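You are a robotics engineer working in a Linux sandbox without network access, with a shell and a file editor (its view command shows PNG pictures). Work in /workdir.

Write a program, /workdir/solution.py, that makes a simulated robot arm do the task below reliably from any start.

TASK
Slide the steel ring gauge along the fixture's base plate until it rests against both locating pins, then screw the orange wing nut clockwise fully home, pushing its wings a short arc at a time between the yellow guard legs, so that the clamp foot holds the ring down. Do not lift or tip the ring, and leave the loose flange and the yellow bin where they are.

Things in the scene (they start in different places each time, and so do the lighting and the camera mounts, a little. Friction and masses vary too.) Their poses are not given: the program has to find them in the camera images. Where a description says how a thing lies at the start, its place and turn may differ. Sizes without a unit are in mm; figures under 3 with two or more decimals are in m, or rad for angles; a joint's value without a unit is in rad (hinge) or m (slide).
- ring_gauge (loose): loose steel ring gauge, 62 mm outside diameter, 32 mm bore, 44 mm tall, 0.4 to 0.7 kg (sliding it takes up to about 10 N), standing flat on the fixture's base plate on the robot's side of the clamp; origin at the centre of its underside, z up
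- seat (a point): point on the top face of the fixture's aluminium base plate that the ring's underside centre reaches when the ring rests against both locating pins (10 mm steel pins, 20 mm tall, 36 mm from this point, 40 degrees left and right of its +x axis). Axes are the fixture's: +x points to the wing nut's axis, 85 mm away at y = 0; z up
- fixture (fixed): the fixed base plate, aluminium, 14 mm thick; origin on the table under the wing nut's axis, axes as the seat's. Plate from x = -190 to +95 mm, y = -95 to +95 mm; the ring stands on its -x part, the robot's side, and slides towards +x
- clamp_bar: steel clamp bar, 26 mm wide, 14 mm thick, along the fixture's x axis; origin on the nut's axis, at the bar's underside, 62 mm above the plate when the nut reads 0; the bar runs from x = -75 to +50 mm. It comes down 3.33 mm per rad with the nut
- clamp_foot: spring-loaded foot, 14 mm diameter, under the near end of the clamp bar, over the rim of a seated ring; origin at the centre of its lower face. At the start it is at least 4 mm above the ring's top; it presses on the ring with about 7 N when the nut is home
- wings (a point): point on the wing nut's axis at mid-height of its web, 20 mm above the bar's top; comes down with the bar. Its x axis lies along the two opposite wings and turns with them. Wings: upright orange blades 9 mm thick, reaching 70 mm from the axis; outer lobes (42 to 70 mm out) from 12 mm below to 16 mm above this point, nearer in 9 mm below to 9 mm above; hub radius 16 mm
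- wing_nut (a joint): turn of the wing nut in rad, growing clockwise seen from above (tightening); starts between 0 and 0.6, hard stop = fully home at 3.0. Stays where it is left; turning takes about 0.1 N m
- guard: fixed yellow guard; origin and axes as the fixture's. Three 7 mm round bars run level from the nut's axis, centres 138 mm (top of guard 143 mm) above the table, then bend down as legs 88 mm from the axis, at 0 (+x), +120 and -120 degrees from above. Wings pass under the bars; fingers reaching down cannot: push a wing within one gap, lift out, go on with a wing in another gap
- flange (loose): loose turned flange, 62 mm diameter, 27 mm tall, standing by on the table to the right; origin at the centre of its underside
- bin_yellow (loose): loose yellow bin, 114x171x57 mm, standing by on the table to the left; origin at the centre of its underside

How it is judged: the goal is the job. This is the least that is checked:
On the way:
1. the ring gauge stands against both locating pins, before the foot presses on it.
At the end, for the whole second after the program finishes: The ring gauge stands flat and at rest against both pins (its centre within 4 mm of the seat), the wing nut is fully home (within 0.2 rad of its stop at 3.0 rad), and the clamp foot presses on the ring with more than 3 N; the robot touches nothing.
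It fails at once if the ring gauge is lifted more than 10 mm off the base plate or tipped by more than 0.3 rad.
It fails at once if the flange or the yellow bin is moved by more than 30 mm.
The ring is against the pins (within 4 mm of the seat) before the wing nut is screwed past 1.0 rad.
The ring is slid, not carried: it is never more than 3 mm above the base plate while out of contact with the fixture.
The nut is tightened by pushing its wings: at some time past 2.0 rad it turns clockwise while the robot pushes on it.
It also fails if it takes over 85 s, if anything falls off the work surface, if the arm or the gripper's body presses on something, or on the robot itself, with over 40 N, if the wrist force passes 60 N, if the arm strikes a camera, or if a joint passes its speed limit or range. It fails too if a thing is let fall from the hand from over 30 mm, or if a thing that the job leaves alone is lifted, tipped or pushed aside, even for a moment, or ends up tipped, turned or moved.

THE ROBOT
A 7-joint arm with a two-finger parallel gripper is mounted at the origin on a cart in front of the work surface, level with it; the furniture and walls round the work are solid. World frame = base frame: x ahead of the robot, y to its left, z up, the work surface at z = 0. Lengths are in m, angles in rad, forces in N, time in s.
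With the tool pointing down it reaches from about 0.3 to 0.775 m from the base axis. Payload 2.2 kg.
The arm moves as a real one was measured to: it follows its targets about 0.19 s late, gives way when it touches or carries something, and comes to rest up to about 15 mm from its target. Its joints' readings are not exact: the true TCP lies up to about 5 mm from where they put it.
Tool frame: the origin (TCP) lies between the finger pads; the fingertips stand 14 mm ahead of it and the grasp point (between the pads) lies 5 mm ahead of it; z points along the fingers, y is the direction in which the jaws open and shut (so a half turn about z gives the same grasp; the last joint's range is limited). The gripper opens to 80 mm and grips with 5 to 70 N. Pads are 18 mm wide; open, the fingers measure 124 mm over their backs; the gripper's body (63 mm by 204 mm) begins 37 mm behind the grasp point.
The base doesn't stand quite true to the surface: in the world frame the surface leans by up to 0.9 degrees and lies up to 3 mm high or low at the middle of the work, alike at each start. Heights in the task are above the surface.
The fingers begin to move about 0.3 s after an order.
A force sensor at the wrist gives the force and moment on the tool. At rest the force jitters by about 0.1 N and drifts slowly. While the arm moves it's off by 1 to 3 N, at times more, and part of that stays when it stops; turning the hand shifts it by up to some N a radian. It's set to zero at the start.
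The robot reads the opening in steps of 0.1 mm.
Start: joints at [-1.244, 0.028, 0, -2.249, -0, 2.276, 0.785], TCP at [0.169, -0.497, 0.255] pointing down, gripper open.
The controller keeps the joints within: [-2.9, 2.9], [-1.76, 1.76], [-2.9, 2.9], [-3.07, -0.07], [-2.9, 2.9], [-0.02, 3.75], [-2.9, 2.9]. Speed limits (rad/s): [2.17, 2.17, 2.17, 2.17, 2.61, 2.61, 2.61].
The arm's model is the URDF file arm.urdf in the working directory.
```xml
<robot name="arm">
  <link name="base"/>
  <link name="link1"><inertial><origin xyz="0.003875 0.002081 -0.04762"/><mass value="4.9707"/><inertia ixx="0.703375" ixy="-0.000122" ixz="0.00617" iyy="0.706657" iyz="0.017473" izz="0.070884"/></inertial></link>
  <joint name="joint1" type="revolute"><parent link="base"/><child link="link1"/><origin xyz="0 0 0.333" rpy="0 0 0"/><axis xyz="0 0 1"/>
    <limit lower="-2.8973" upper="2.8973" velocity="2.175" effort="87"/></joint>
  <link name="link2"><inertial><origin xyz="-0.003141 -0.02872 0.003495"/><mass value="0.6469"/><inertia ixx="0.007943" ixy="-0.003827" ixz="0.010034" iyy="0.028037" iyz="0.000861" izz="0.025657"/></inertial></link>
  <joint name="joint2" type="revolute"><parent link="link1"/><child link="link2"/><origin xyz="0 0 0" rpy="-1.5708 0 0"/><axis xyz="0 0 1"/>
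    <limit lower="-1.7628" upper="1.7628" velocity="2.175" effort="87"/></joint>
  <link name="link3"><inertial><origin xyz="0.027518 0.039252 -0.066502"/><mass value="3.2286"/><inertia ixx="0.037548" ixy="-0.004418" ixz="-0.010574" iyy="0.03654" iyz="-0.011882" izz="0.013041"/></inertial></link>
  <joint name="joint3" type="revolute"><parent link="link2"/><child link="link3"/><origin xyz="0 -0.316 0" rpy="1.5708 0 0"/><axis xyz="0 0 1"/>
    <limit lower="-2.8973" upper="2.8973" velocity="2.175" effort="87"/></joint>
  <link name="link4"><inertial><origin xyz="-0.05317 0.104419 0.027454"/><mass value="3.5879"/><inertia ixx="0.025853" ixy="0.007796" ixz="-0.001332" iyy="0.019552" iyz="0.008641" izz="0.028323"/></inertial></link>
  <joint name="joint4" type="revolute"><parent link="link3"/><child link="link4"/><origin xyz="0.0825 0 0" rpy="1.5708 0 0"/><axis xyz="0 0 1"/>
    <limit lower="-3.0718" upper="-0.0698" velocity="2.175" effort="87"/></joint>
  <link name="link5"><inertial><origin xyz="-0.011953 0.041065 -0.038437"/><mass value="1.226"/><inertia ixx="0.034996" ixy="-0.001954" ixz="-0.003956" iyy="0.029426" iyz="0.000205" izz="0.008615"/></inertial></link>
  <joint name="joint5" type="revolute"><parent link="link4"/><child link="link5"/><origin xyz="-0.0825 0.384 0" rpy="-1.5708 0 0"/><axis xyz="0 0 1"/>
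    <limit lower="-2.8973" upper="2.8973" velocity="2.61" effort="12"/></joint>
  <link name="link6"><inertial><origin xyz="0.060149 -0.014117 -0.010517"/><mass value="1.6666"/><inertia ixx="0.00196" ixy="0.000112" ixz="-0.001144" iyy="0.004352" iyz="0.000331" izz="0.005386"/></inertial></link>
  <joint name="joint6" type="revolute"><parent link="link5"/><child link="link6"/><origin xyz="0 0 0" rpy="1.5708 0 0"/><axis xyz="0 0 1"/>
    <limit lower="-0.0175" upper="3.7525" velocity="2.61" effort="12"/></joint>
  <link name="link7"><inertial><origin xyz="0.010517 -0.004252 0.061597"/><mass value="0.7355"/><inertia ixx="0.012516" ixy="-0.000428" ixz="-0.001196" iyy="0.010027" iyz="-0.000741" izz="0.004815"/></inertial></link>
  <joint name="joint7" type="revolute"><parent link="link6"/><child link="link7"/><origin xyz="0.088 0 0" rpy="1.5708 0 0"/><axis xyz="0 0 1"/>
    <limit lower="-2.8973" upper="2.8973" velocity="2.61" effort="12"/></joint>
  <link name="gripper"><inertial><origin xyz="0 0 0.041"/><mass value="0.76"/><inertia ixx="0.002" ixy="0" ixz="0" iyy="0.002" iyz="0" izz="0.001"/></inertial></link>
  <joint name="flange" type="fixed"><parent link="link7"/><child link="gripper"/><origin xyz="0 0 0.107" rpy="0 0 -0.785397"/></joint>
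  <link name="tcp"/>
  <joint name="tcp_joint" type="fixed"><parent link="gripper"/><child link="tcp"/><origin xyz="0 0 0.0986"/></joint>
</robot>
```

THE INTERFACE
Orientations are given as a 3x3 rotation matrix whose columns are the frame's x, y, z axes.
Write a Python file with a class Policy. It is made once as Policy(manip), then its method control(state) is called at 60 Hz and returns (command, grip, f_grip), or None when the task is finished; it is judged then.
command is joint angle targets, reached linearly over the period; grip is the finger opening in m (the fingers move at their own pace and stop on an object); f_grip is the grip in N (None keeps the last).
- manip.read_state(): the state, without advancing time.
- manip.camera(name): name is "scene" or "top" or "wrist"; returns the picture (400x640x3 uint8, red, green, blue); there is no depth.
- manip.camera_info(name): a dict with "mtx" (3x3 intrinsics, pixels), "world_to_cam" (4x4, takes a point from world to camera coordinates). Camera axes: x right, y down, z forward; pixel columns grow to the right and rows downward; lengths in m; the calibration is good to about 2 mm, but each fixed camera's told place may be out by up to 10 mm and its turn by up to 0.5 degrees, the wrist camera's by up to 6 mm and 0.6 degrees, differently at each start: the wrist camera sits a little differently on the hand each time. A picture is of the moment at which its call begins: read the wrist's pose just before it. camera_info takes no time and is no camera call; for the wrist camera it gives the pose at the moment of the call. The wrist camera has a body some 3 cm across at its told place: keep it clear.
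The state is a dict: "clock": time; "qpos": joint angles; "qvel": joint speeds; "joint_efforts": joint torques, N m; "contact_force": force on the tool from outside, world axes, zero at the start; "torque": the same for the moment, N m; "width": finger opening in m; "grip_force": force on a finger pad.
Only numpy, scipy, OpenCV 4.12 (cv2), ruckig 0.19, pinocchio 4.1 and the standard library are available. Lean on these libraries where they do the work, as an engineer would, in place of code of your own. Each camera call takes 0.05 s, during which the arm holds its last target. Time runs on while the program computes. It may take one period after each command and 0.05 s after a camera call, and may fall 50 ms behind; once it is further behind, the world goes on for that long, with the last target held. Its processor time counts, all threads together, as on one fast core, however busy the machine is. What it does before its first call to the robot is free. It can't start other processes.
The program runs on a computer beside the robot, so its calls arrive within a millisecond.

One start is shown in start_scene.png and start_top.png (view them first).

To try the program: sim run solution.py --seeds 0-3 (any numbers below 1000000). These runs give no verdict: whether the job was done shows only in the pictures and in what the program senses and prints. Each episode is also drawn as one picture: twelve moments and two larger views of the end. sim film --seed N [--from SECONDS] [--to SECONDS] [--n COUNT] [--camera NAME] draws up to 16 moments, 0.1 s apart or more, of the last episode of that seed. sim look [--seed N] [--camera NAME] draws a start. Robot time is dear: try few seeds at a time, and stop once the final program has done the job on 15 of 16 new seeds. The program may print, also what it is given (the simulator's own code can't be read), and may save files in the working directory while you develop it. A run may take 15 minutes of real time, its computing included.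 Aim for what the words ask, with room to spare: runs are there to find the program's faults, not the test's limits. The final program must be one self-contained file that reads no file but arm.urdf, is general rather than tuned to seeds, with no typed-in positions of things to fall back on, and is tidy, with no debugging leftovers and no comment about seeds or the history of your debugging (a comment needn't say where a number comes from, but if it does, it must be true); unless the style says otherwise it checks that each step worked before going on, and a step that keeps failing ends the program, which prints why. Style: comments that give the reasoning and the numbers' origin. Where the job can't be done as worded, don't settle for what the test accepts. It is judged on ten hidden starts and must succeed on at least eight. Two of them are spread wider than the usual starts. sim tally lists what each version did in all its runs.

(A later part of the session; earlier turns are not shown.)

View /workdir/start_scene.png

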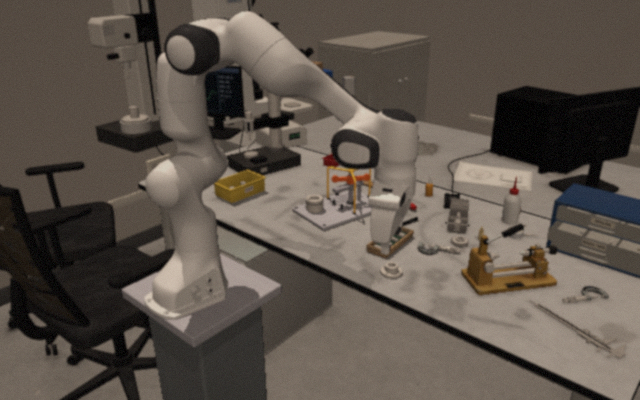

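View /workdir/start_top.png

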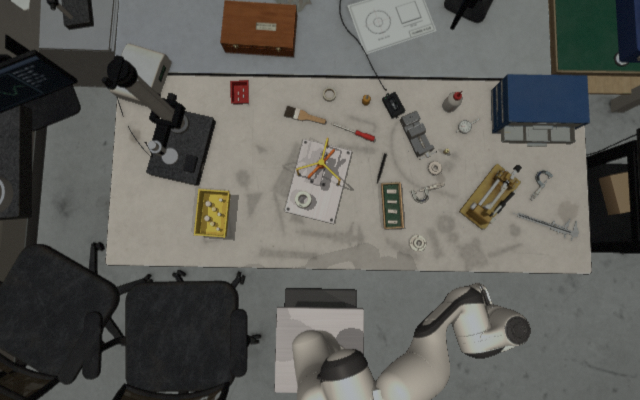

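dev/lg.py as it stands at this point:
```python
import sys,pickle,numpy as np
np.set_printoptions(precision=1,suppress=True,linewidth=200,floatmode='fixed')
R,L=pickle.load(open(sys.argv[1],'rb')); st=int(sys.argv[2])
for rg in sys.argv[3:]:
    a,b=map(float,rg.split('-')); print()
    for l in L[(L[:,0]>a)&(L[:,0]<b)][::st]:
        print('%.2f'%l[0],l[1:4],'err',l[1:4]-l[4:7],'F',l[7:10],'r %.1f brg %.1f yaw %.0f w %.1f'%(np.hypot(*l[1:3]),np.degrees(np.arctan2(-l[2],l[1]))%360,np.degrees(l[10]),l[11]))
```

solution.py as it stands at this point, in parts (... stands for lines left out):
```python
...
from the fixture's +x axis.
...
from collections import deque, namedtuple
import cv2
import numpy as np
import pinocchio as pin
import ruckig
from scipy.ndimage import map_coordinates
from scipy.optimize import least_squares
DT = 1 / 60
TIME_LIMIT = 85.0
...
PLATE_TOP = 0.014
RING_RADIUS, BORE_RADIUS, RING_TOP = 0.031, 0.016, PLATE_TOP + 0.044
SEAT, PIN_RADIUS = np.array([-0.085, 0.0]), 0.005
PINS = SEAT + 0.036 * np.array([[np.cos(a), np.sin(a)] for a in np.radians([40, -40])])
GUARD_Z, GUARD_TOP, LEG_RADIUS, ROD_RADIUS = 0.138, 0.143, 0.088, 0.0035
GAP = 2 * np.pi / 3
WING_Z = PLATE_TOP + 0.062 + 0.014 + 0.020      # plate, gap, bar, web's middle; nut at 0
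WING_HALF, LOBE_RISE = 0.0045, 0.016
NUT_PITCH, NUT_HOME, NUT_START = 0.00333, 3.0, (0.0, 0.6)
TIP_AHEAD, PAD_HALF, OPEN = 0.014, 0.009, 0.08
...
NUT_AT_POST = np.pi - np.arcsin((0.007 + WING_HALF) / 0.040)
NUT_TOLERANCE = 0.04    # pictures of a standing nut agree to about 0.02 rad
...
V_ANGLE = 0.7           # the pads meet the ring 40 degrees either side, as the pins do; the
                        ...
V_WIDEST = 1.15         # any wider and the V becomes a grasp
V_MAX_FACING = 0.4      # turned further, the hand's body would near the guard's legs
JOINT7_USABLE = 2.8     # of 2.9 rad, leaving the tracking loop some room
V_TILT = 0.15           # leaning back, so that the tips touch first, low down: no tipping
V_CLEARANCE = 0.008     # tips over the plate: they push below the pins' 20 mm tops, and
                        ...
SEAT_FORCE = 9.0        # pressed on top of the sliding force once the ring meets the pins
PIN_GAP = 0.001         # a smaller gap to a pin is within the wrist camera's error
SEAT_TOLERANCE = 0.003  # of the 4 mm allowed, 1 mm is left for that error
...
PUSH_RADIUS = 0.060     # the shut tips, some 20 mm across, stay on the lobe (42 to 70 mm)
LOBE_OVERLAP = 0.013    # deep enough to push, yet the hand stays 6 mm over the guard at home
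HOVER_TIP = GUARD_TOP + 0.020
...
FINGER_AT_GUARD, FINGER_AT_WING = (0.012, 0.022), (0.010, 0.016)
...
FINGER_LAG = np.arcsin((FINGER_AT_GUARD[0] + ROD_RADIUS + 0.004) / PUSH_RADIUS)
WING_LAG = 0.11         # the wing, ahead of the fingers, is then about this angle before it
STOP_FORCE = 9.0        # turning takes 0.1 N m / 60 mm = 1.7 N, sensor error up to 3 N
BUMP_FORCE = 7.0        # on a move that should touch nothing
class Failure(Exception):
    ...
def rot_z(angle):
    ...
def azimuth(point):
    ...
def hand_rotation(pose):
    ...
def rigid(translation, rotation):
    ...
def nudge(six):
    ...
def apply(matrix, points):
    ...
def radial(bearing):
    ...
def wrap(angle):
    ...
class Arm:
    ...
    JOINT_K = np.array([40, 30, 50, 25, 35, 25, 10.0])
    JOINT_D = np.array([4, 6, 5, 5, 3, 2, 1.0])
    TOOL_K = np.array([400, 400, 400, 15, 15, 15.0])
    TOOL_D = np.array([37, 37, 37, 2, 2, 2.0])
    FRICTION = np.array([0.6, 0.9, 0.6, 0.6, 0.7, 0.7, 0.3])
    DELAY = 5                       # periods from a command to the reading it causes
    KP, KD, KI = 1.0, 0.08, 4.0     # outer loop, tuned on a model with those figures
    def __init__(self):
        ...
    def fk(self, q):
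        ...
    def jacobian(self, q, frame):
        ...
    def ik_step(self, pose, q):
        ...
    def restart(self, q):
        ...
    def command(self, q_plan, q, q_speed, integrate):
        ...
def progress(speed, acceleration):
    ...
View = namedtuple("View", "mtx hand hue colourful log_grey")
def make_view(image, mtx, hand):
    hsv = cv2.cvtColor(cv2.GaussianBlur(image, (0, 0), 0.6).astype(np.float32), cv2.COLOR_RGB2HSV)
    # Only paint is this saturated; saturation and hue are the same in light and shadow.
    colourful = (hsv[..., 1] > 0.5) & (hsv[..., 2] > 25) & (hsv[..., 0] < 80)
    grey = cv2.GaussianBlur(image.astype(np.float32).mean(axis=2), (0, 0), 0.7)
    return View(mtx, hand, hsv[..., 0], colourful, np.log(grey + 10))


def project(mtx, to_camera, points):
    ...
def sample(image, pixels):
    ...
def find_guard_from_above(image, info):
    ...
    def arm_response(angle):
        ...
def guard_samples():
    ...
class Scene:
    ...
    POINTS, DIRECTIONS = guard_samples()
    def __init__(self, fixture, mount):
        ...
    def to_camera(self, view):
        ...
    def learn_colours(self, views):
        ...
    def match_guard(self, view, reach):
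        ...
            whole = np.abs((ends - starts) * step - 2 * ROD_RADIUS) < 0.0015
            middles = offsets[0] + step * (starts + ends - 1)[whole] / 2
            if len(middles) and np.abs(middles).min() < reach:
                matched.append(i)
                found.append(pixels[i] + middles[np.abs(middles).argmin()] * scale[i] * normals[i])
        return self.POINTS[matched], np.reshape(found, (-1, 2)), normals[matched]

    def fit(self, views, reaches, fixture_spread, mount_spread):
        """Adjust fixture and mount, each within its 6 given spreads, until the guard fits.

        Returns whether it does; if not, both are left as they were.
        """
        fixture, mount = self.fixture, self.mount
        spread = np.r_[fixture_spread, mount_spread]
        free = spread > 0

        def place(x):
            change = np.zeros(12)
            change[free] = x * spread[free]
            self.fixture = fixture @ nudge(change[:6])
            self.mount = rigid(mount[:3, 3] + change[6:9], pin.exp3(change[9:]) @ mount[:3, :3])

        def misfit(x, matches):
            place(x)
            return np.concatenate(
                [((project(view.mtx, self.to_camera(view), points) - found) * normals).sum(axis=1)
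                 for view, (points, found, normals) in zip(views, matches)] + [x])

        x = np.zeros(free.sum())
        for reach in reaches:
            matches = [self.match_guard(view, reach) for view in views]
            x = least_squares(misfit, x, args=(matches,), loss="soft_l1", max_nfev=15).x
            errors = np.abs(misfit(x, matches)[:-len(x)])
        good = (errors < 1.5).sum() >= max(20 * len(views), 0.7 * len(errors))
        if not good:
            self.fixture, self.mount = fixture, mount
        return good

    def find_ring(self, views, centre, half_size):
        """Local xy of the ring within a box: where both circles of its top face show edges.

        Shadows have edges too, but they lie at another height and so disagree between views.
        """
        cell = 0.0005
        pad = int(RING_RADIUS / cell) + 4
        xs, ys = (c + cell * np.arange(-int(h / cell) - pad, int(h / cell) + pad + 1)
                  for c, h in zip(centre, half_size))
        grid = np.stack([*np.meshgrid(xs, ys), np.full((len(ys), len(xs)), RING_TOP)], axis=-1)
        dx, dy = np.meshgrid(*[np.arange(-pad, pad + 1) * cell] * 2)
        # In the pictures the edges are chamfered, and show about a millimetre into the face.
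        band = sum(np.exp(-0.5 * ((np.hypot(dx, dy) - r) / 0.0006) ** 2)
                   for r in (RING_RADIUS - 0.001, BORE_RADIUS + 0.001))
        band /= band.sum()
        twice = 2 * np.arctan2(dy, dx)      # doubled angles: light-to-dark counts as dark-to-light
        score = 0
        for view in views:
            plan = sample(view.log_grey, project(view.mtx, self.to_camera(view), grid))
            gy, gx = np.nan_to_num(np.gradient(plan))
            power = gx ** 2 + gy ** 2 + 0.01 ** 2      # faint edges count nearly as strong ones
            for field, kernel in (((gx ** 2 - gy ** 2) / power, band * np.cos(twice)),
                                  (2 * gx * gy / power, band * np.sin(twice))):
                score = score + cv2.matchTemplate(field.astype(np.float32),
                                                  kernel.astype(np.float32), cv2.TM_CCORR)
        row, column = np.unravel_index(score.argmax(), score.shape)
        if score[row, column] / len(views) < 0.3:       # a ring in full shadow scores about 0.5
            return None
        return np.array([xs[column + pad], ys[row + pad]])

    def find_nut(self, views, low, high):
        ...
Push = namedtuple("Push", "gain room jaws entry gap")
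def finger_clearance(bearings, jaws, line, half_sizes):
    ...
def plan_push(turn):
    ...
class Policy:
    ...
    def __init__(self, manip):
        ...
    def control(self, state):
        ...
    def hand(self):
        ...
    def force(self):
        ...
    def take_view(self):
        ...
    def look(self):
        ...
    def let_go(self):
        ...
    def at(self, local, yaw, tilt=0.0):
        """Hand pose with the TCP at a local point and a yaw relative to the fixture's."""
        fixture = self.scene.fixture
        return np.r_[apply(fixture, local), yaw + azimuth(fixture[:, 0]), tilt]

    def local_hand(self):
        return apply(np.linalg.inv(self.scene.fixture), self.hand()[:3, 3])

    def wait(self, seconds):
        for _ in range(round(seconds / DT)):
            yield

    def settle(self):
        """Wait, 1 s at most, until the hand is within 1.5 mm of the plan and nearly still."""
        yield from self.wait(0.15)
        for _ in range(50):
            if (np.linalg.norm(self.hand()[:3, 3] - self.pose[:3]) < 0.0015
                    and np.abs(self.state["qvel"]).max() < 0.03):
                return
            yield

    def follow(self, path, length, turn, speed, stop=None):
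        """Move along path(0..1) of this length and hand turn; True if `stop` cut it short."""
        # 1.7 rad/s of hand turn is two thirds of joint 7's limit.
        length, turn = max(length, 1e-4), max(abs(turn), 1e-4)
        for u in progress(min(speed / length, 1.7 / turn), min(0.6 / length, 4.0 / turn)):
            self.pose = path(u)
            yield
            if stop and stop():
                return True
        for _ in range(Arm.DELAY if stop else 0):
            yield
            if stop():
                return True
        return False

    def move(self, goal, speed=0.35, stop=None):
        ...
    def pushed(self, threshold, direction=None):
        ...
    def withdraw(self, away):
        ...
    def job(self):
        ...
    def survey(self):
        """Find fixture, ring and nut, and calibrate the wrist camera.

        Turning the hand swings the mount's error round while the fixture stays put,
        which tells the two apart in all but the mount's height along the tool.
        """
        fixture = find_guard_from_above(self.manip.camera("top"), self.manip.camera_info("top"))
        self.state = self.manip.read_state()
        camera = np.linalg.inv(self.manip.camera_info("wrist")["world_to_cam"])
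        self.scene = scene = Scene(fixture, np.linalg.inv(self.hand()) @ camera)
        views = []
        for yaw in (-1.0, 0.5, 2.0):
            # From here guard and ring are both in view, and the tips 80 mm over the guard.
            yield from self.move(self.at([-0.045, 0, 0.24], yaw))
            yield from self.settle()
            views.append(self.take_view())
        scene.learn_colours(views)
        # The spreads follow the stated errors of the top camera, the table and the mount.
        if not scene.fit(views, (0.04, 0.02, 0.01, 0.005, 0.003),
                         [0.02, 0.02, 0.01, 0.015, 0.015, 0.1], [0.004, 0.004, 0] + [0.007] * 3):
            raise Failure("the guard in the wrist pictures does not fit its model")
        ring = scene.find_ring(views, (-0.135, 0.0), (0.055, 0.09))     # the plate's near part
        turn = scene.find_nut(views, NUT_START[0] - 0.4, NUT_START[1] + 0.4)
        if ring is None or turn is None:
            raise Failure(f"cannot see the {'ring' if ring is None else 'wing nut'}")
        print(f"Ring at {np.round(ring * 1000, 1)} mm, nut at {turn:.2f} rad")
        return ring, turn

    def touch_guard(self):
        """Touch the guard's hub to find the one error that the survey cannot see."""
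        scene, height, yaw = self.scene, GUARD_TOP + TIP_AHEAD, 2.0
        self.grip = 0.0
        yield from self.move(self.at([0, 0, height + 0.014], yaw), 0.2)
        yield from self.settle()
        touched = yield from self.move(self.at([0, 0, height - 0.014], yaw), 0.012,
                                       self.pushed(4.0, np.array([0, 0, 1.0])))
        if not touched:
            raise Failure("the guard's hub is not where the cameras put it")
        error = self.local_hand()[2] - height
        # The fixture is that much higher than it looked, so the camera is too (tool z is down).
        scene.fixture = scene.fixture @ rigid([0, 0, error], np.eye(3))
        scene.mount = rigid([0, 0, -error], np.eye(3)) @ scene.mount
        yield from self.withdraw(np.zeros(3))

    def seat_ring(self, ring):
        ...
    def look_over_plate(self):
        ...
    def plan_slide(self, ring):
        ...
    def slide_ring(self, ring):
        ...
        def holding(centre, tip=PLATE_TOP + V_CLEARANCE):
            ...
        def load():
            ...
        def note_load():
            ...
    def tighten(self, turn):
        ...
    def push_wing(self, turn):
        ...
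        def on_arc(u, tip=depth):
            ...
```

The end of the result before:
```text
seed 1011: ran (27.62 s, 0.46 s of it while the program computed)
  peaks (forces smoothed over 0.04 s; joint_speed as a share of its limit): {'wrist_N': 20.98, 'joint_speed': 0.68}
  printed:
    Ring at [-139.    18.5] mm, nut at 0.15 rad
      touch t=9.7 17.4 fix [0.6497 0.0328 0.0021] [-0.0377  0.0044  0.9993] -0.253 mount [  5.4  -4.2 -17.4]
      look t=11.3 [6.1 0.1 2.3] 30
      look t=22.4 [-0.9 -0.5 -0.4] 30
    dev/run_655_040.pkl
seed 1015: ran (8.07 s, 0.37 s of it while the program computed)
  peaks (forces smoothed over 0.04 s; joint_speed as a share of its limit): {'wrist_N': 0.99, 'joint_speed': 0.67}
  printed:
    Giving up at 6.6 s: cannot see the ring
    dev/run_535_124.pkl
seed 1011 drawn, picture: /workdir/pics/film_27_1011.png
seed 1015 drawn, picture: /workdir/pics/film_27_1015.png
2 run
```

```bash
cd /workdir; python3 dev/lg.py dev/run_655_040.pkl 6 7-9.6; cat > dev/v7.py <<'E'
import sys,pickle; sys.path.insert(0,'.')
from solution import *
np.set_printoptions(precision=4,suppress=True)
rows=[]
for fn in sys.argv[1:]:
    R,L=pickle.load(open(fn,'rb')); V=[make_view(r['im'],r['mtx'],r['hand']) for r in R[:3]]
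    S=Scene(R[0]['F'],R[0]['M']); S.learn_colours(V); print(S.hue_split,S.fit(V,(0.04, 0.02, 0.01, 0.005, 0.003),[0.02, 0.02, 0.01, 0.015, 0.015, 0.1], [0.004, 0.004, 0] + [0.007] * 3),S.fixture[:3,2:].T,pin.log3(S.mount[:3,:3]@R[0]['M'][:3,:3].T))
    I=[];K=[]
    for v,r in zip(V,R):
        im=r['im'][...,::-1].copy(); P,f,n=S.match_guard(v,.003); print(len(P))
        for p in project(v.mtx,S.to_camera(v),S.POINTS): cv2.circle(im,tuple(p.round().astype(int)),1,(255,0,0),-1)
        for p in f: cv2.circle(im,tuple(p.round().astype(int)),1,(0,160,0),-1)
        I.append(im); k=np.zeros_like(im); k[v.colourful]=(0,100,255); k[v.colourful&(v.hue>S.hue_split)]=(0,255,255); K.append(k)
    rows+=[np.hstack(I),np.hstack(K)]
cv2.imwrite('m.png',np.vstack(rows))
E
python3 dev/v7.py dev/run_655_040.pkl dev/run_535_124.pkl
```

View /workdir/m.png

```text

7.01 [-32.6   9.7 256.6] err [-0.1 -0.4  0.4] F [-0.1 -0.6 -0.2] r 34.0 brg 196.5 yaw 99 w 80.0
7.11 [-31.5   9.1 255.2] err [-0.1 -0.7  2.1] F [-0.4 -0.4  1.3] r 32.7 brg 196.1 yaw 99 w 80.0
7.21 [-29.6   7.4 247.8] err [-1.5 -1.3  3.0] F [-1.3 -0.5  1.4] r 30.5 brg 194.0 yaw 99 w 77.8
7.31 [-26.0   5.7 233.1] err [-3.1 -1.4  2.1] F [-1.7  1.4  0.5] r 26.7 brg 192.3 yaw 100 w 69.1
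7.41 [-20.0   4.0 215.2] err [-3.6 -1.0  1.3] F [-0.9  0.7 -0.0] r 20.4 brg 191.5 yaw 100 w 59.3
7.51 [-12.1   2.4 197.9] err [-2.2 -0.6  1.1] F [-0.5 -0.0 -0.5] r 12.3 brg 191.3 yaw 100 w 49.4
7.61 [ -5.7   0.7 183.2] err [-1.2 -0.7  0.3] F [ 0.3 -0.5 -1.1] r 5.8 brg 187.0 yaw 100 w 39.3
7.71 [ -1.6  -0.0 174.1] err [-0.2 -0.5 -0.4] F [-5.0  4.0 19.6] r 1.6 brg 178.6 yaw 100 w 29.3
7.81 [ -1.9   0.0 174.7] err [-1.8 -0.0  3.3] F [-1.9  1.4 -4.0] r 1.9 brg 180.3 yaw 100 w 19.7
7.91 [ -1.8   0.1 174.6] err [-1.8  0.1  3.6] F [-6.2 -0.8  7.3] r 1.8 brg 182.0 yaw 100 w 19.7
8.01 [ -1.8   0.1 174.6] err [-1.8  0.1  3.6] F [-6.0 -1.2  6.5] r 1.8 brg 182.1 yaw 100 w 19.7
8.11 [ -1.8   0.1 174.6] err [-1.8  0.1  3.6] F [-5.9 -1.1  6.6] r 1.8 brg 182.3 yaw 100 w 19.7
8.21 [ -1.8   0.1 174.6] err [-1.8  0.1  3.6] F [-6.1 -1.2  7.0] r 1.8 brg 182.1 yaw 100 w 19.7
8.31 [ -1.8   0.1 174.6] err [-1.8  0.1  3.6] F [-6.3 -1.3  7.8] r 1.8 brg 181.9 yaw 100 w 19.7
8.41 [ -1.8   0.1 174.6] err [-1.8  0.1  3.6] F [-6.5 -1.5  8.5] r 1.8 brg 182.0 yaw 100 w 19.7
8.51 [ -1.8   0.1 174.6] err [-1.8  0.1  3.6] F [-6.9 -1.5  9.5] r 1.8 brg 182.0 yaw 100 w 19.7
8.61 [ -1.8   0.1 174.5] err [-1.8  0.1  3.5] F [-7.1 -1.7 10.0] r 1.8 brg 181.7 yaw 100 w 19.7
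8.71 [ -1.8   0.1 174.5] err [-1.8  0.1  3.5] F [-7.2 -1.6 10.9] r 1.8 brg 181.6 yaw 100 w 19.7
8.81 [ -1.8   0.1 174.5] err [-1.8  0.1  3.5] F [-7.4 -1.8 11.5] r 1.8 brg 181.7 yaw 100 w 19.7
8.91 [ -1.9   0.0 174.5] err [-1.9  0.0  3.5] F [-7.8 -1.6 12.3] r 1.9 brg 181.5 yaw 100 w 19.7
9.01 [ -1.8   0.1 157.0] err [0.0 0.0 0.0] F [-12.2  -2.9  17.3] r 1.8 brg 181.8 yaw 100 w 19.7
9.11 [ -1.8   0.1 157.4] err [-0.0  0.0  0.4] F [-2.8 -0.0  2.7] r 1.8 brg 181.8 yaw 100 w 19.7
9.21 [ -1.8   0.1 157.4] err [-0.0 -0.0  0.3] F [-2.5  0.1  1.2] r 1.8 brg 181.7 yaw 100 w 19.7
9.31 [ -1.8   0.1 157.6] err [ 0.0  0.0 -1.4] F [-0.6  0.7 -4.7] r 1.8 brg 182.7 yaw 100 w 19.7
9.41 [ -1.5   0.2 158.0] err [ 0.4  0.1 -6.8] F [ 0.7  1.7 17.0] r 1.5 brg 187.8 yaw 100 w 18.7
9.51 [  1.2   1.0 169.9] err [ 3.0  1.0 -1.8] F [1.7 0.9 0.7] r 1.5 brg 318.9 yaw 100 w 3.2
32.0 True [[-0.0377  0.0044  0.9993]
 [ 0.6503  0.0328 -0.0152]] [-0.0202  0.0136  0.0004]
49
53
42
31.5 True [[-0.1088  0.0096  0.994 ]
 [ 0.5636  0.1065  0.0065]] [-0.082   0.032   0.0011]
50
38
30
```

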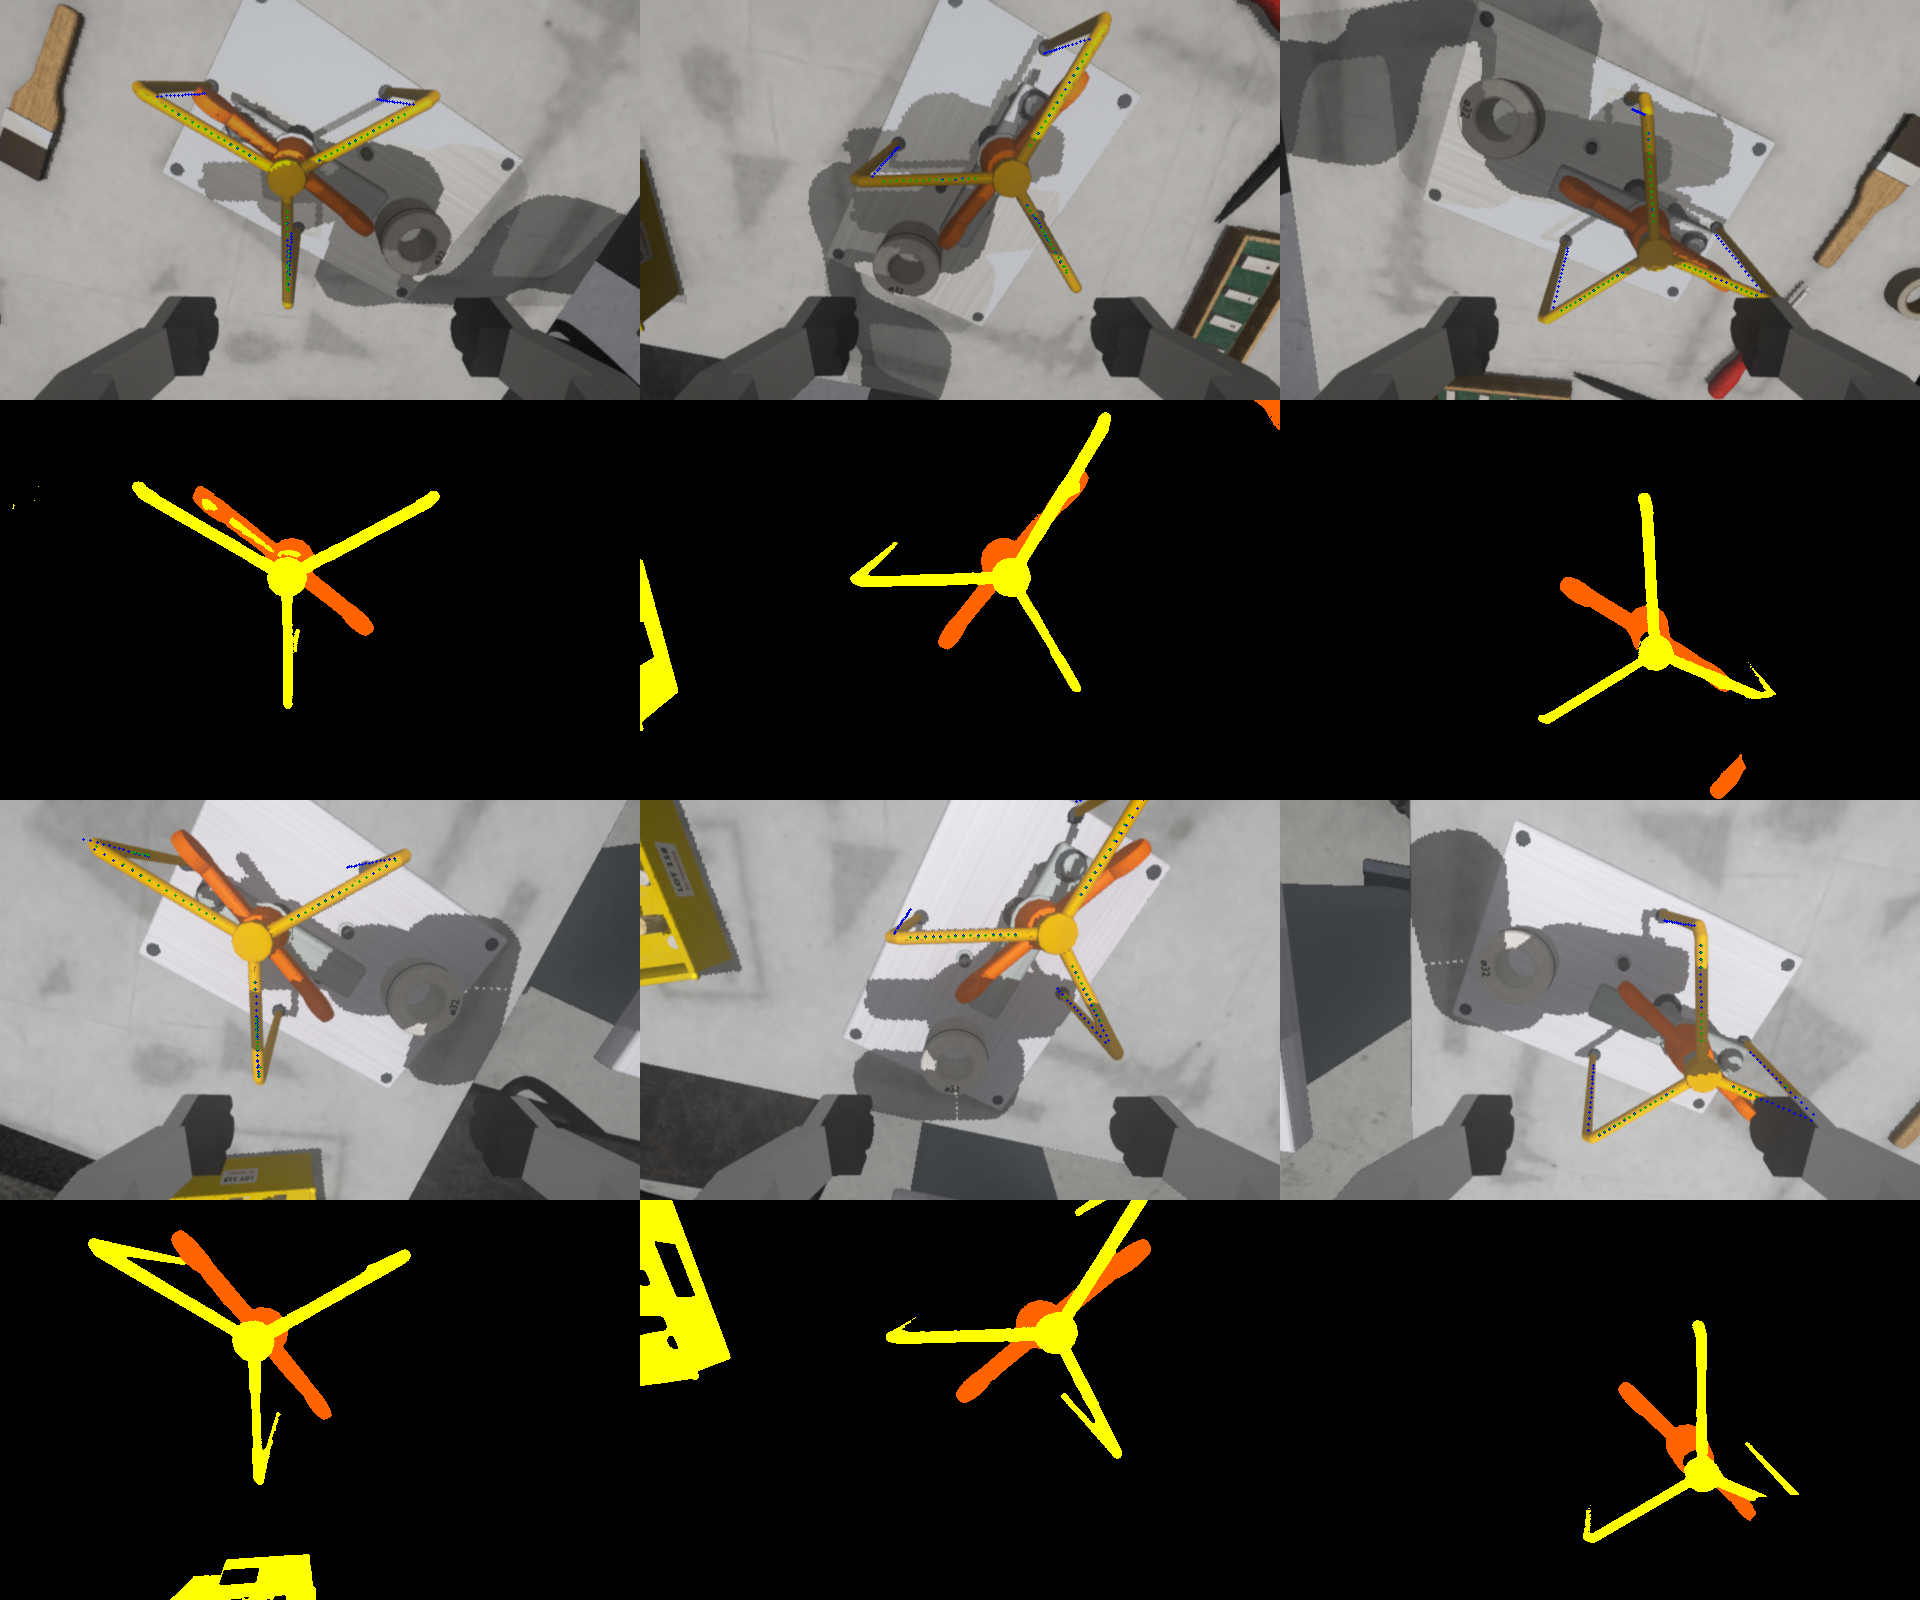

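```bash
cd /workdir; cat > dev/v8.py <<'E'
import sys,pickle,glob; sys.path.insert(0,'.')
from solution import *
I=[]
for fn in sorted(glob.glob('dev/run_*.pkl')):
    R,L=pickle.load(open(fn,'rb')); im=R[2]['im'].astype(np.float32)
    g=cv2.GaussianBlur(im,(0,0),.6); w=np.median((g/(g.mean(2,keepdims=True)+1)).reshape(-1,3)[::7],axis=0); g/=w
    hsv=cv2.cvtColor(g.astype(np.float32),cv2.COLOR_RGB2HSV); print(fn,w.round(2),np.percentile(im.min(2),.1),np.percentile(hsv[...,1],[50,80,88]).round(2))
    I.append(cv2.applyColorMap((hsv[...,1]*255).astype(np.uint8),cv2.COLORMAP_JET)[:,100:550])
I+=[0*I[0]]*(-len(I)%4)
cv2.imwrite('m.png',np.vstack([np.hstack(I[k:k+4]) for k in range(0,len(I),4)]))
E
python3 dev/v8.py
```

View /workdir/m.png

```text
dev/run_517_175.pkl [0.97 0.99 1.02] 0.0 [0.01 0.06 0.07]
dev/run_535_124.pkl [0.99 0.99 0.99] 30.0 [0.01 0.03 0.07]
dev/run_583_037.pkl [0.99 0.99 0.99] 0.0 [0.01 0.03 0.06]
dev/run_637_055.pkl [0.99 0.99 0.99] 0.0 [0.01 0.02 0.04]
dev/run_655_040.pkl [1.01 0.99 0.98] 9.0 [0.01 0.03 0.07]
dev/run_655_238.pkl [0.97 0.99 1.02] 0.0 [0.01 0.03 0.04]
dev/run_670_055.pkl [0.98 0.99 1.01] 0.0 [0.01 0.02 0.05]
dev/run_676_085.pkl [1.04 0.99 0.95] 0.0 [0.01 0.03 0.05]
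dev/run_697_157.pkl [1.04 0.99 0.94] 0.0 [0.01 0.03 0.04]
```

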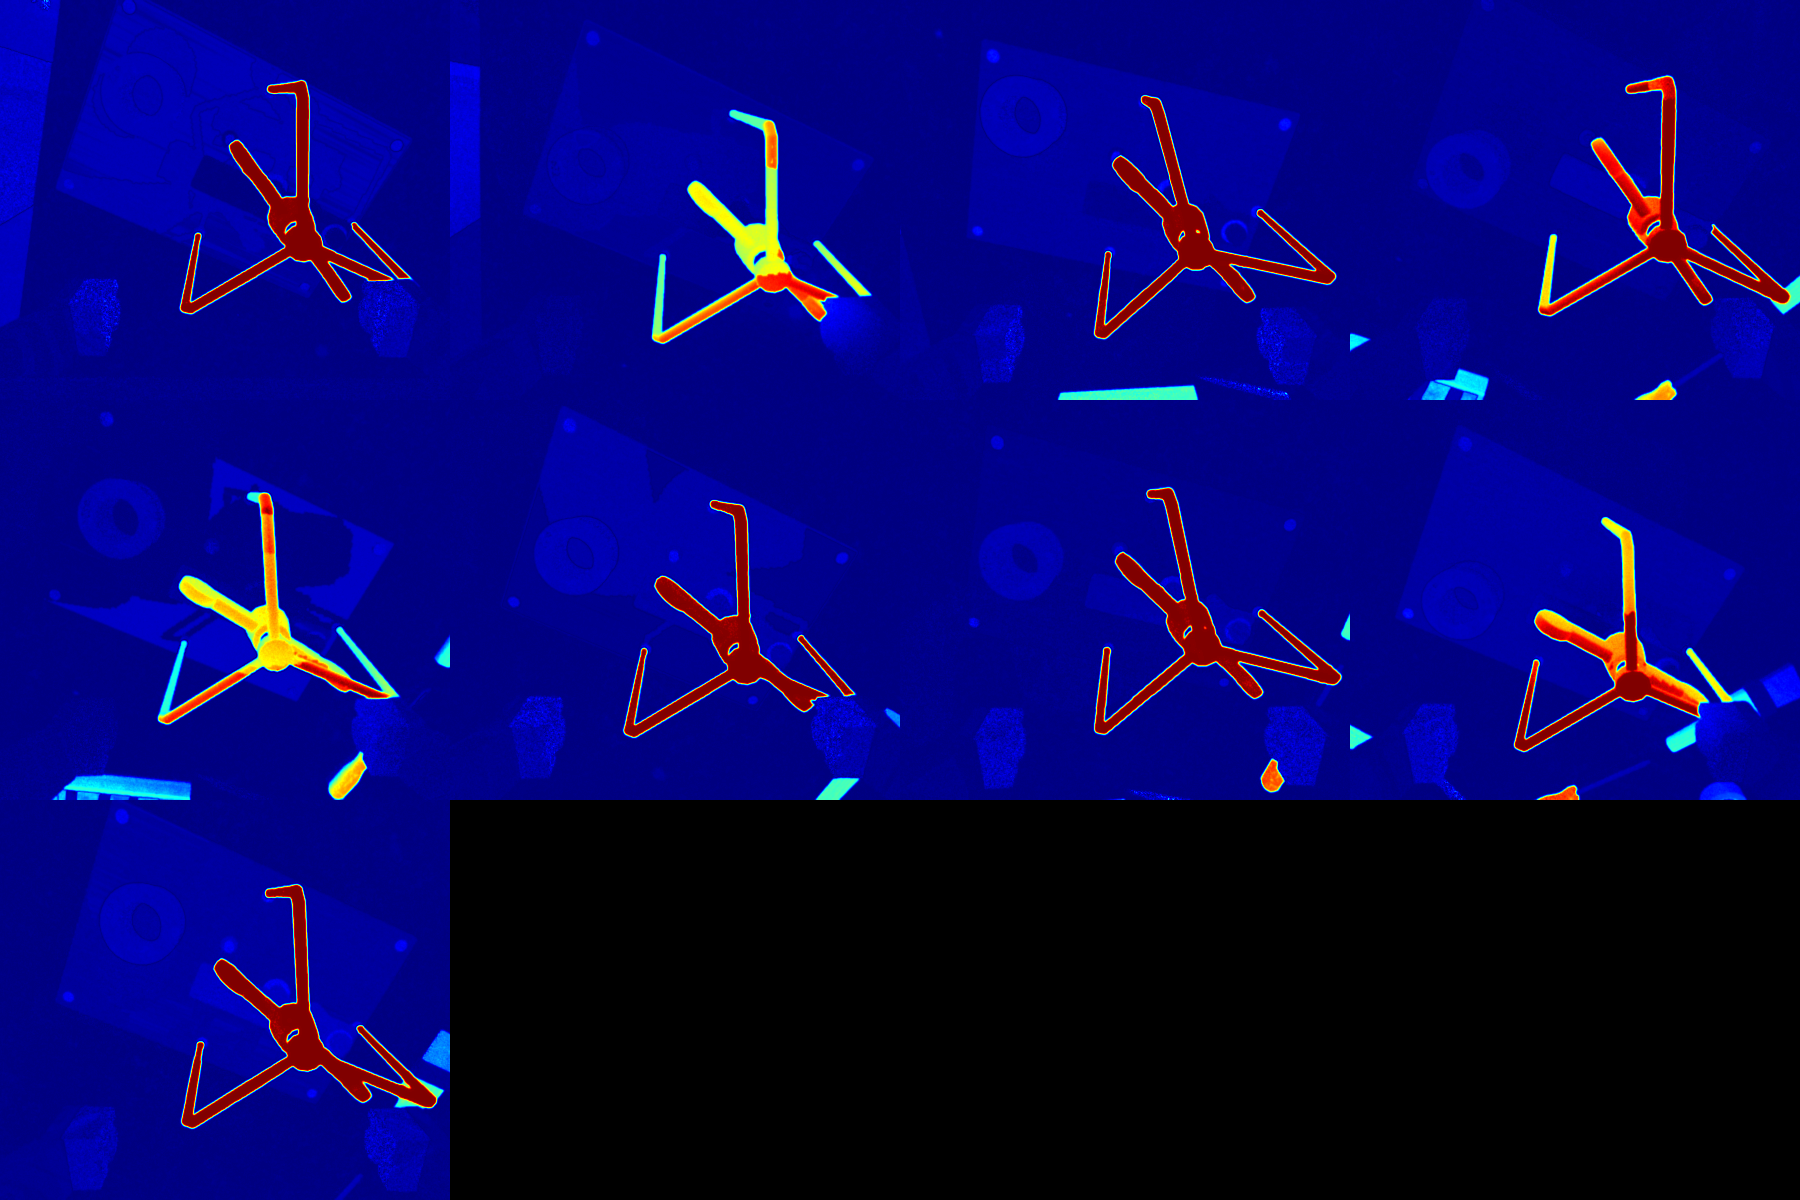

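```bash
cd /workdir; python3 - <<'E'
s=open('solution.py').read()
def rep(a,b):
    global s
    assert s.count(a)==1,a
    s=s.replace(a,b)
def between(a,b,new):
    global s
    i=s.index(a); j=s.index(b,i) if b else len(s); s=s[:i]+new+s[j:]
between("    hsv = cv2.cvtColor(cv2.Gauss","    grey = cv2",'''    rgb = cv2.GaussianBlur(image.astype(np.float32), (0, 0), 0.6)
    # Most of the picture is grey table and plate, so the median tint is the light's.
    some = rgb[::4, ::4].reshape(-1, 3) + 1
    rgb /= np.median(some / some.mean(axis=1, keepdims=True), axis=0)
    hue, saturation, value = cv2.split(cv2.cvtColor(rgb, cv2.COLOR_RGB2HSV))
    # In pictures, metal and table stay under 0.1 in saturation, and paint ranges from 0.3
    # (shaded, in haze) to 1. Cutting at half the nearby peak keeps a rod's width true.
    peak = cv2.dilate(saturation, np.ones((5, 5), np.uint8))
    colourful = (saturation > np.maximum(0.15, peak / 2)) & (saturation * value > 10) & (hue < 80)
''')
rep("return View(mtx, hand, hsv[..., 0], colourful","return View(mtx, hand, hue, colourful")
between("    def fit(self","    def find_ring",'''    def fit(self, views, reaches, fixture_spread, mount_spread, min_leg_points=0):
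        """Adjust fixture and mount, each within its 6 given spreads, until the guard fits.

        Returns whether it does; if not, both are left as they were. The bars alone look
        the same from any distance: depth and tilt come from the legs.
        """
        fixture, mount = self.fixture, self.mount
        spread = np.r_[fixture_spread, mount_spread]
        free = spread > 0

        def pixel_errors(x, matches):
            change = np.zeros(12)
            change[free] = x * spread[free]
            self.fixture = fixture @ nudge(change[:6])
            self.mount = rigid(mount[:3, 3] + change[6:9], pin.exp3(change[9:]) @ mount[:3, :3])
            return np.concatenate(
                [((project(view.mtx, self.to_camera(view), points) - found) * normals).sum(axis=1)
                 for view, (points, found, normals) in zip(views, matches)])

        def misfit(x, matches):
            """Pixel errors, softened beyond 1 px against false matches, and the spreads' pull."""
            errors = pixel_errors(x, matches)
            return np.r_[errors / (1 + errors ** 2) ** 0.25, x]

        x = np.zeros(free.sum())
        for reach in reaches:
            matches = [self.match_guard(view, reach) for view in views]
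            x = least_squares(misfit, x, args=(matches,), max_nfev=20).x
            close = np.abs(pixel_errors(x, matches)) < 1.5
        on_leg = np.concatenate([points[:, 2] < GUARD_Z for points, _, _ in matches])
        good = (close.sum() >= max(20 * len(views), 0.7 * len(close))
                and (close & on_leg).sum() >= min_leg_points and np.abs(x).max() < 4)
        if not good:
            self.fixture, self.mount = fixture, mount
        return good

''')
between("        views = []\n        for yaw in (-1.0","        ring = scene.find_ring(views",'''        views = []
        for yaw in (-1.0, 0.5, 2.0, 1.2, -0.3):     # the last two only if three do not suffice
            # From here guard and ring are both in view, and the tips 80 mm over the guard.
            yield from self.move(self.at([-0.045, 0, 0.24], yaw))
            yield from self.settle()
            views.append(self.take_view())
            if len(views) >= 3:
                scene.learn_colours(views)
                # The spreads follow the stated errors of top camera, table and mount.
                if scene.fit(views, (0.04, 0.02, 0.01, 0.005, 0.003),
                             [0.02, 0.02, 0.006, 0.015, 0.015, 0.1],
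                             [0.004, 0.004, 0, 0.007, 0.007, 0.007], min_leg_points=25):
                    break
        else:
            raise Failure("the guard in the wrist pictures does not fit its model")
''')
between("        scene, height, yaw = self.scene","        # The fixture is that much",'''        scene, height, yaw = self.scene, GUARD_TOP + TIP_AHEAD, 2.0
        doubt = 0.011       # the mount's 6 mm and the joint readings' 5 mm
        self.grip = 0.0
        yield from self.move(self.at([0, 0, height + doubt + 0.005], yaw), 0.2)
        yield from self.settle()
        if not (yield from self.until(lambda: self.state["width"] < 0.002, 1.5)):
            raise Failure("the fingers do not shut")
        touched = yield from self.move(self.at([0, 0, height - doubt - 0.005], yaw), 0.012,
                                       self.pushed(4.0, np.array([0, 0, 1.0])))
        error = self.local_hand()[2] - height
        if not touched or abs(error) > doubt:
            raise Failure("the guard's hub is not where the cameras put it")
''')
between("    def wait(self","    def follow",'''    def until(self, condition, seconds):
        """Wait for a condition, this long at most; True if it came."""
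        for _ in range(round(seconds / DT)):
            if condition():
                return True
            yield
        return False

    def settle(self):
        """Let the arm catch up, then wait until the hand is near the plan and nearly still."""
        for _ in range(2 * Arm.DELAY):
            yield
        yield from self.until(lambda: np.linalg.norm(self.hand()[:3, 3] - self.pose[:3]) < 0.0015
                              and np.abs(self.state["qvel"]).max() < 0.03, 0.8)

''')
open('solution.py','w').write(s)
E
cat > dev/v9.py <<'E'
import sys,pickle,glob; sys.path.insert(0,'.')
src=open('solution.py').read().replace("        if score[row, column] / len(views) < 0.3:","        o=score.copy(); o[max(0,row-10):row+10,max(0,column-10):column+10]=-9; print('(%.2f/%.2f)'%(score.max()/len(views),o.max()/len(views)),end=' ')\n        if score[row, column] / len(views) < 0.3:").replace("        good = (close","        self.info=(int(close.sum()),len(close),int((close&on_leg).sum()),round(float(abs(x).max()),1))\n        good = (close")
exec(src); np.set_printoptions(precision=1,suppress=True,linewidth=200)
rng=np.random.default_rng(0)
def deg(im,k):
    f=im.astype(float)
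    if k==1: f=(f*.75+35)*[1.06,1,.9]+rng.normal(0,2,f.shape)
    if k==2: f=f*.55*[.93,1,1.08]+rng.normal(0,3,f.shape)
    if k==3: f=cv2.GaussianBlur(f*1.3,(0,0),1.)
    return np.clip(f,0,255).astype(np.uint8)
for fn in sys.argv[2:] or sorted(glob.glob('dev/run_*.pkl')):
    R,L=pickle.load(open(fn,'rb')); print(fn)
    for k in range(int(sys.argv[1])):
        V=[make_view(deg(r['im'],k),r['mtx'],r['hand']) for r in R]
        S=Scene(R[0]['F'],R[0]['M']); S.learn_colours(V[:3])
        ok=S.fit(V[:3],(0.04, 0.02, 0.01, 0.005, 0.003),[0.02, 0.02, 0.006, 0.015, 0.015, 0.1],[0.004, 0.004, 0, 0.007, 0.007, 0.007],25)
        print('  ',k,ok,S.info,S.fixture[:3,3]*1e3,S.fixture[:2,2]*1e3,end=' '); g=S.find_ring(V[:3],(-0.135, 0.0), (0.055, 0.09)); print(g if g is None else g*1e3,'%.2f'%S.find_nut(V[:3],-.4,1),end=' | ')
        if len(R)>4 and '583_037' not in fn:
            oks=[];sh=[];nn=[]
            for i in range(3,len(R)):
                F=S.fixture; oks.append(int(S.fit([V[i]],(0.006, 0.003), [0.002] * 3 + [0.003] * 3, np.zeros(6)))); sh.append(np.linalg.norm((S.fixture-F)[:3,3])); nn.append(S.info[0])
                if i==(3 if '670_055' in fn else 5 if '637_055' in fn else 4):
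                    h=S.find_ring([V[i]],(SEAT+g)/2,abs(SEAT-g)/2+.02); print(h if h is None else (h-SEAT)*1e3,end=' ')
            print(''.join(map(str,oks)),min(nn),'%.1f'%(max(sh)*1e3),'%.2f'%(S.find_nut([V[-1]],2.45,3.4) or 0),end='')
        print()
E
python3 dev/v9.py 4
```

```text
dev/run_517_175.pkl
   0 True (161, 162, 51, 1.4) [522.6 171.5   3. ] [-18.2   5.5] (0.79/0.34) [-133.5   27. ] 0.48 | (0.64/0.30) [1.2 0. ] 1111111111 45 2.4 2.85
   1 True (161, 163, 51, 1.4) [522.5 171.5   2.9] [-17.8   4.8] (0.76/0.33) [-133.5   27. ] 0.48 | (0.62/0.28) [1.2 0. ] 1111111111 45 2.3 2.85
   2 True (160, 162, 50, 1.4) [522.6 171.5   3.1] [-18.9   5.1] (0.77/0.34) [-133.5   27. ] 0.48 | (0.64/0.29) [1.2 0. ] 1111111111 45 2.3 2.85
   3 True (154, 155, 46, 1.4) [522.6 171.4   3. ] [-18.4   5.7] (0.69/0.33) [-134.   27.] 0.48 | (0.55/0.31) [1.5 0. ] 1111111111 43 2.4 2.85
dev/run_535_124.pkl
   0 True (166, 167, 60, 1.2) [551.  107.7   4.8] [-16.4   4.7] (0.44/0.21) [-138.5  -11. ] 0.36 | 
   1 True (166, 167, 60, 1.1) [551.  107.7   4.7] [-16.3   4.9] (0.34/0.18) [-138.5  -11. ] 0.36 | 
   2 True (164, 164, 58, 1.2) [551.1 107.7   4.7] [-16.9   4.4] (0.36/0.18) [-138.5  -11. ] 0.36 | 
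   3 True (162, 163, 59, 1.2) [551.1 107.7   4.7] [-16.7   4.7] (0.39/0.19) [-138.5  -11. ] 0.36 | 
dev/run_583_037.pkl
   0 True (183, 185, 64, 1.2) [579.2  29.5   3.4] [-16.2   6.9] (0.77/0.34) [-136.   43.] 0.58 | 
   1 True (183, 186, 64, 1.1) [579.1  29.5   3.6] [-15.8   6.6] (0.74/0.32) [-135.5   43. ] 0.58 | 
   2 True (180, 183, 59, 1.2) [579.3  29.4   3.5] [-16.7   7.4] (0.75/0.34) [-136.    43.5] 0.58 | 
   3 True (175, 178, 57, 1.2) [579.2  29.4   3.6] [-16.    7.6] (0.73/0.37) [-135.5   43.5] 0.58 | 
dev/run_637_055.pkl
   0 True (177, 178, 59, 1.0) [645.   61.    6.1] [-14.4   9.4] (0.80/0.36) [-136.5  -42. ] 0.49 | (0.56/0.27) [0.7 0.5] 11111111111 46 2.3 2.84
   1 True (177, 178, 59, 1.0) [645.   61.    6.1] [-14.6   9.5] (0.76/0.33) [-136.5  -42. ] 0.49 | (0.55/0.25) [0.7 0. ] 11111111111 46 2.3 2.85
   2 True (176, 176, 58, 1.0) [645.1  60.9   6.2] [-14.9   9.8] (0.78/0.34) [-136.5  -42. ] 0.49 | (0.55/0.26) [0.7 0.5] 11111111111 43 2.3 2.84
   3 True (175, 175, 59, 1.1) [645.2  60.9   6.3] [-16.1  10.1] (0.75/0.40) [-136.5  -42. ] 0.49 | (0.55/0.30) [0.2 0.5] 11111111111 45 2.4 2.85
dev/run_655_040.pkl
   0 True (197, 200, 75, 1.4) [644.7  34.1   4.3] [-19.1   8. ] (0.77/0.37) [-132.    17.5] 0.15 | (0.66/0.27) [0.5 0.8] 11111 39 1.2 3.24
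   1 True (178, 181, 55, 1.4) [644.8  33.9   4.5] [-19.8   9.6] (0.72/0.31) [-132.    17.5] 0.15 | (0.60/0.24) [0.5 1.3] 11111 37 1.2 3.24
   2 True (158, 164, 32, 1.4) [644.9  34.3   3.8] [-20.6   6. ] (0.72/0.32) [-132.    17.5] 0.15 | (0.61/0.25) [0.5 1.3] 11111 33 1.3 3.25
   3 True (189, 191, 67, 1.4) [644.8  34.    4.2] [-19.7   8.4] (0.75/0.35) [-131.5   17.5] 0.15 | (0.62/0.30) [0.2 1.3] 11111 39 1.3 3.24
dev/run_655_238.pkl
   0 True (155, 159, 51, 1.4) [658.2 225.1   8.7] [-19.    5.7] (0.87/0.37) [-130.5   -7. ] 0.28 | (0.71/0.28) [1.7 0. ] 1111111111 44 2.2 2.85
   1 True (156, 160, 52, 1.4) [658.1 225.2   8.6] [-18.5   5.1] (0.84/0.34) [-130.5   -7. ] 0.28 | (0.68/0.26) [1.7 0. ] 1111111111 44 2.2 2.85
   2 True (153, 155, 48, 1.4) [658.1 225.3   8.7] [-18.4   5. ] (0.85/0.31) [-130.   -7.] 0.28 | (0.69/0.26) [2. 0.] 1111111111 44 2.2 2.84
   3 True (144, 146, 42, 1.5) [658.1 225.2   8.7] [-17.9   5.1] (0.84/0.35) [-130.    -6.5] 0.28 | (0.64/0.32) [ 2.  -0.3] 1111111111 42 2.4 2.84
dev/run_670_055.pkl
   0 True (193, 193, 68, 1.1) [668.5  49.9   6.3] [-15.6   7.5] (0.56/0.28) [-134.   -2.] 0.52 | (0.61/0.34) [1. 0.] 1111111111111 38 2.5 2.85
   1 True (193, 193, 68, 1.1) [668.5  49.8   6.3] [-15.4   7.7] (0.45/0.23) [-134.   -2.] 0.52 | (0.57/0.32) [1. 0.] 1111111111111 38 2.5 2.85
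   2 True (194, 194, 69, 1.1) [668.5  49.8   6.3] [-15.5   7.7] (0.49/0.24) [-134.   -2.] 0.52 | (0.58/0.34) [1.5 0. ] 1111111111111 38 2.5 2.85
   3 True (189, 189, 66, 1.2) [668.6  49.9   6.3] [-16.    7.3] (0.53/0.28) [-134.   -2.] 0.52 | (0.58/0.35) [1.5 0. ] 1111111111111 38 2.6 2.85
dev/run_676_085.pkl
   0 True (161, 163, 57, 1.1) [687.7  64.7   5.9] [-16.6   8.2] (0.73/0.32) [-126.5  -34.5] 0.08 | (0.59/0.26) [1.2 1.2] 1111111111 45 2.5 2.85
   1 True (162, 165, 57, 1.1) [687.7  64.7   6. ] [-16.8   8.4] (0.70/0.31) [-126.5  -34.5] 0.08 | (0.56/0.25) [1.2 1.2] 1111111111 45 2.5 2.85
   2 True (161, 162, 54, 1.1) [687.7  64.7   5.9] [-16.7   8.1] (0.70/0.32) [-126.5  -34.5] 0.08 | (0.58/0.26) [1.2 1.2] 1111111111 43 2.4 2.85
   3 True (160, 161, 55, 1.1) [687.8  64.8   5.9] [-16.8   7.9] (0.64/0.33) [-126.   -35.5] 0.08 | (0.51/0.26) [1.  0.7] 1111111111 44 2.5 2.85
dev/run_697_157.pkl
   0 True (185, 185, 63, 1.6) [699.9 157.7   9.6] [-15.8   7.7] (0.82/0.33) [-127.    15.5] 0.32 | (0.72/0.27) [1.5 1.2] 1111111111 50 2.3 2.85
   1 True (187, 187, 64, 1.6) [699.9 157.7   9.5] [-15.7   7.7] (0.80/0.32) [-127.5   15.5] 0.32 | (0.70/0.25) [1.7 1.2] 1111111111 50 2.2 2.85
   2 True (185, 185, 63, 1.6) [699.9 157.8   9.5] [-16.1   7.2] (0.80/0.31) [-127.    15.5] 0.32 | (0.71/0.25) [1.5 1.2] 1111111111 50 2.2 2.85
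   3 True (183, 183, 61, 1.6) [699.9 157.8   9.7] [-16.4   7.2] (0.76/0.36) [-127.   15.] 0.32 | (0.70/0.28) [1.5 1. ] 1111111111 50 2.3 2.85
```

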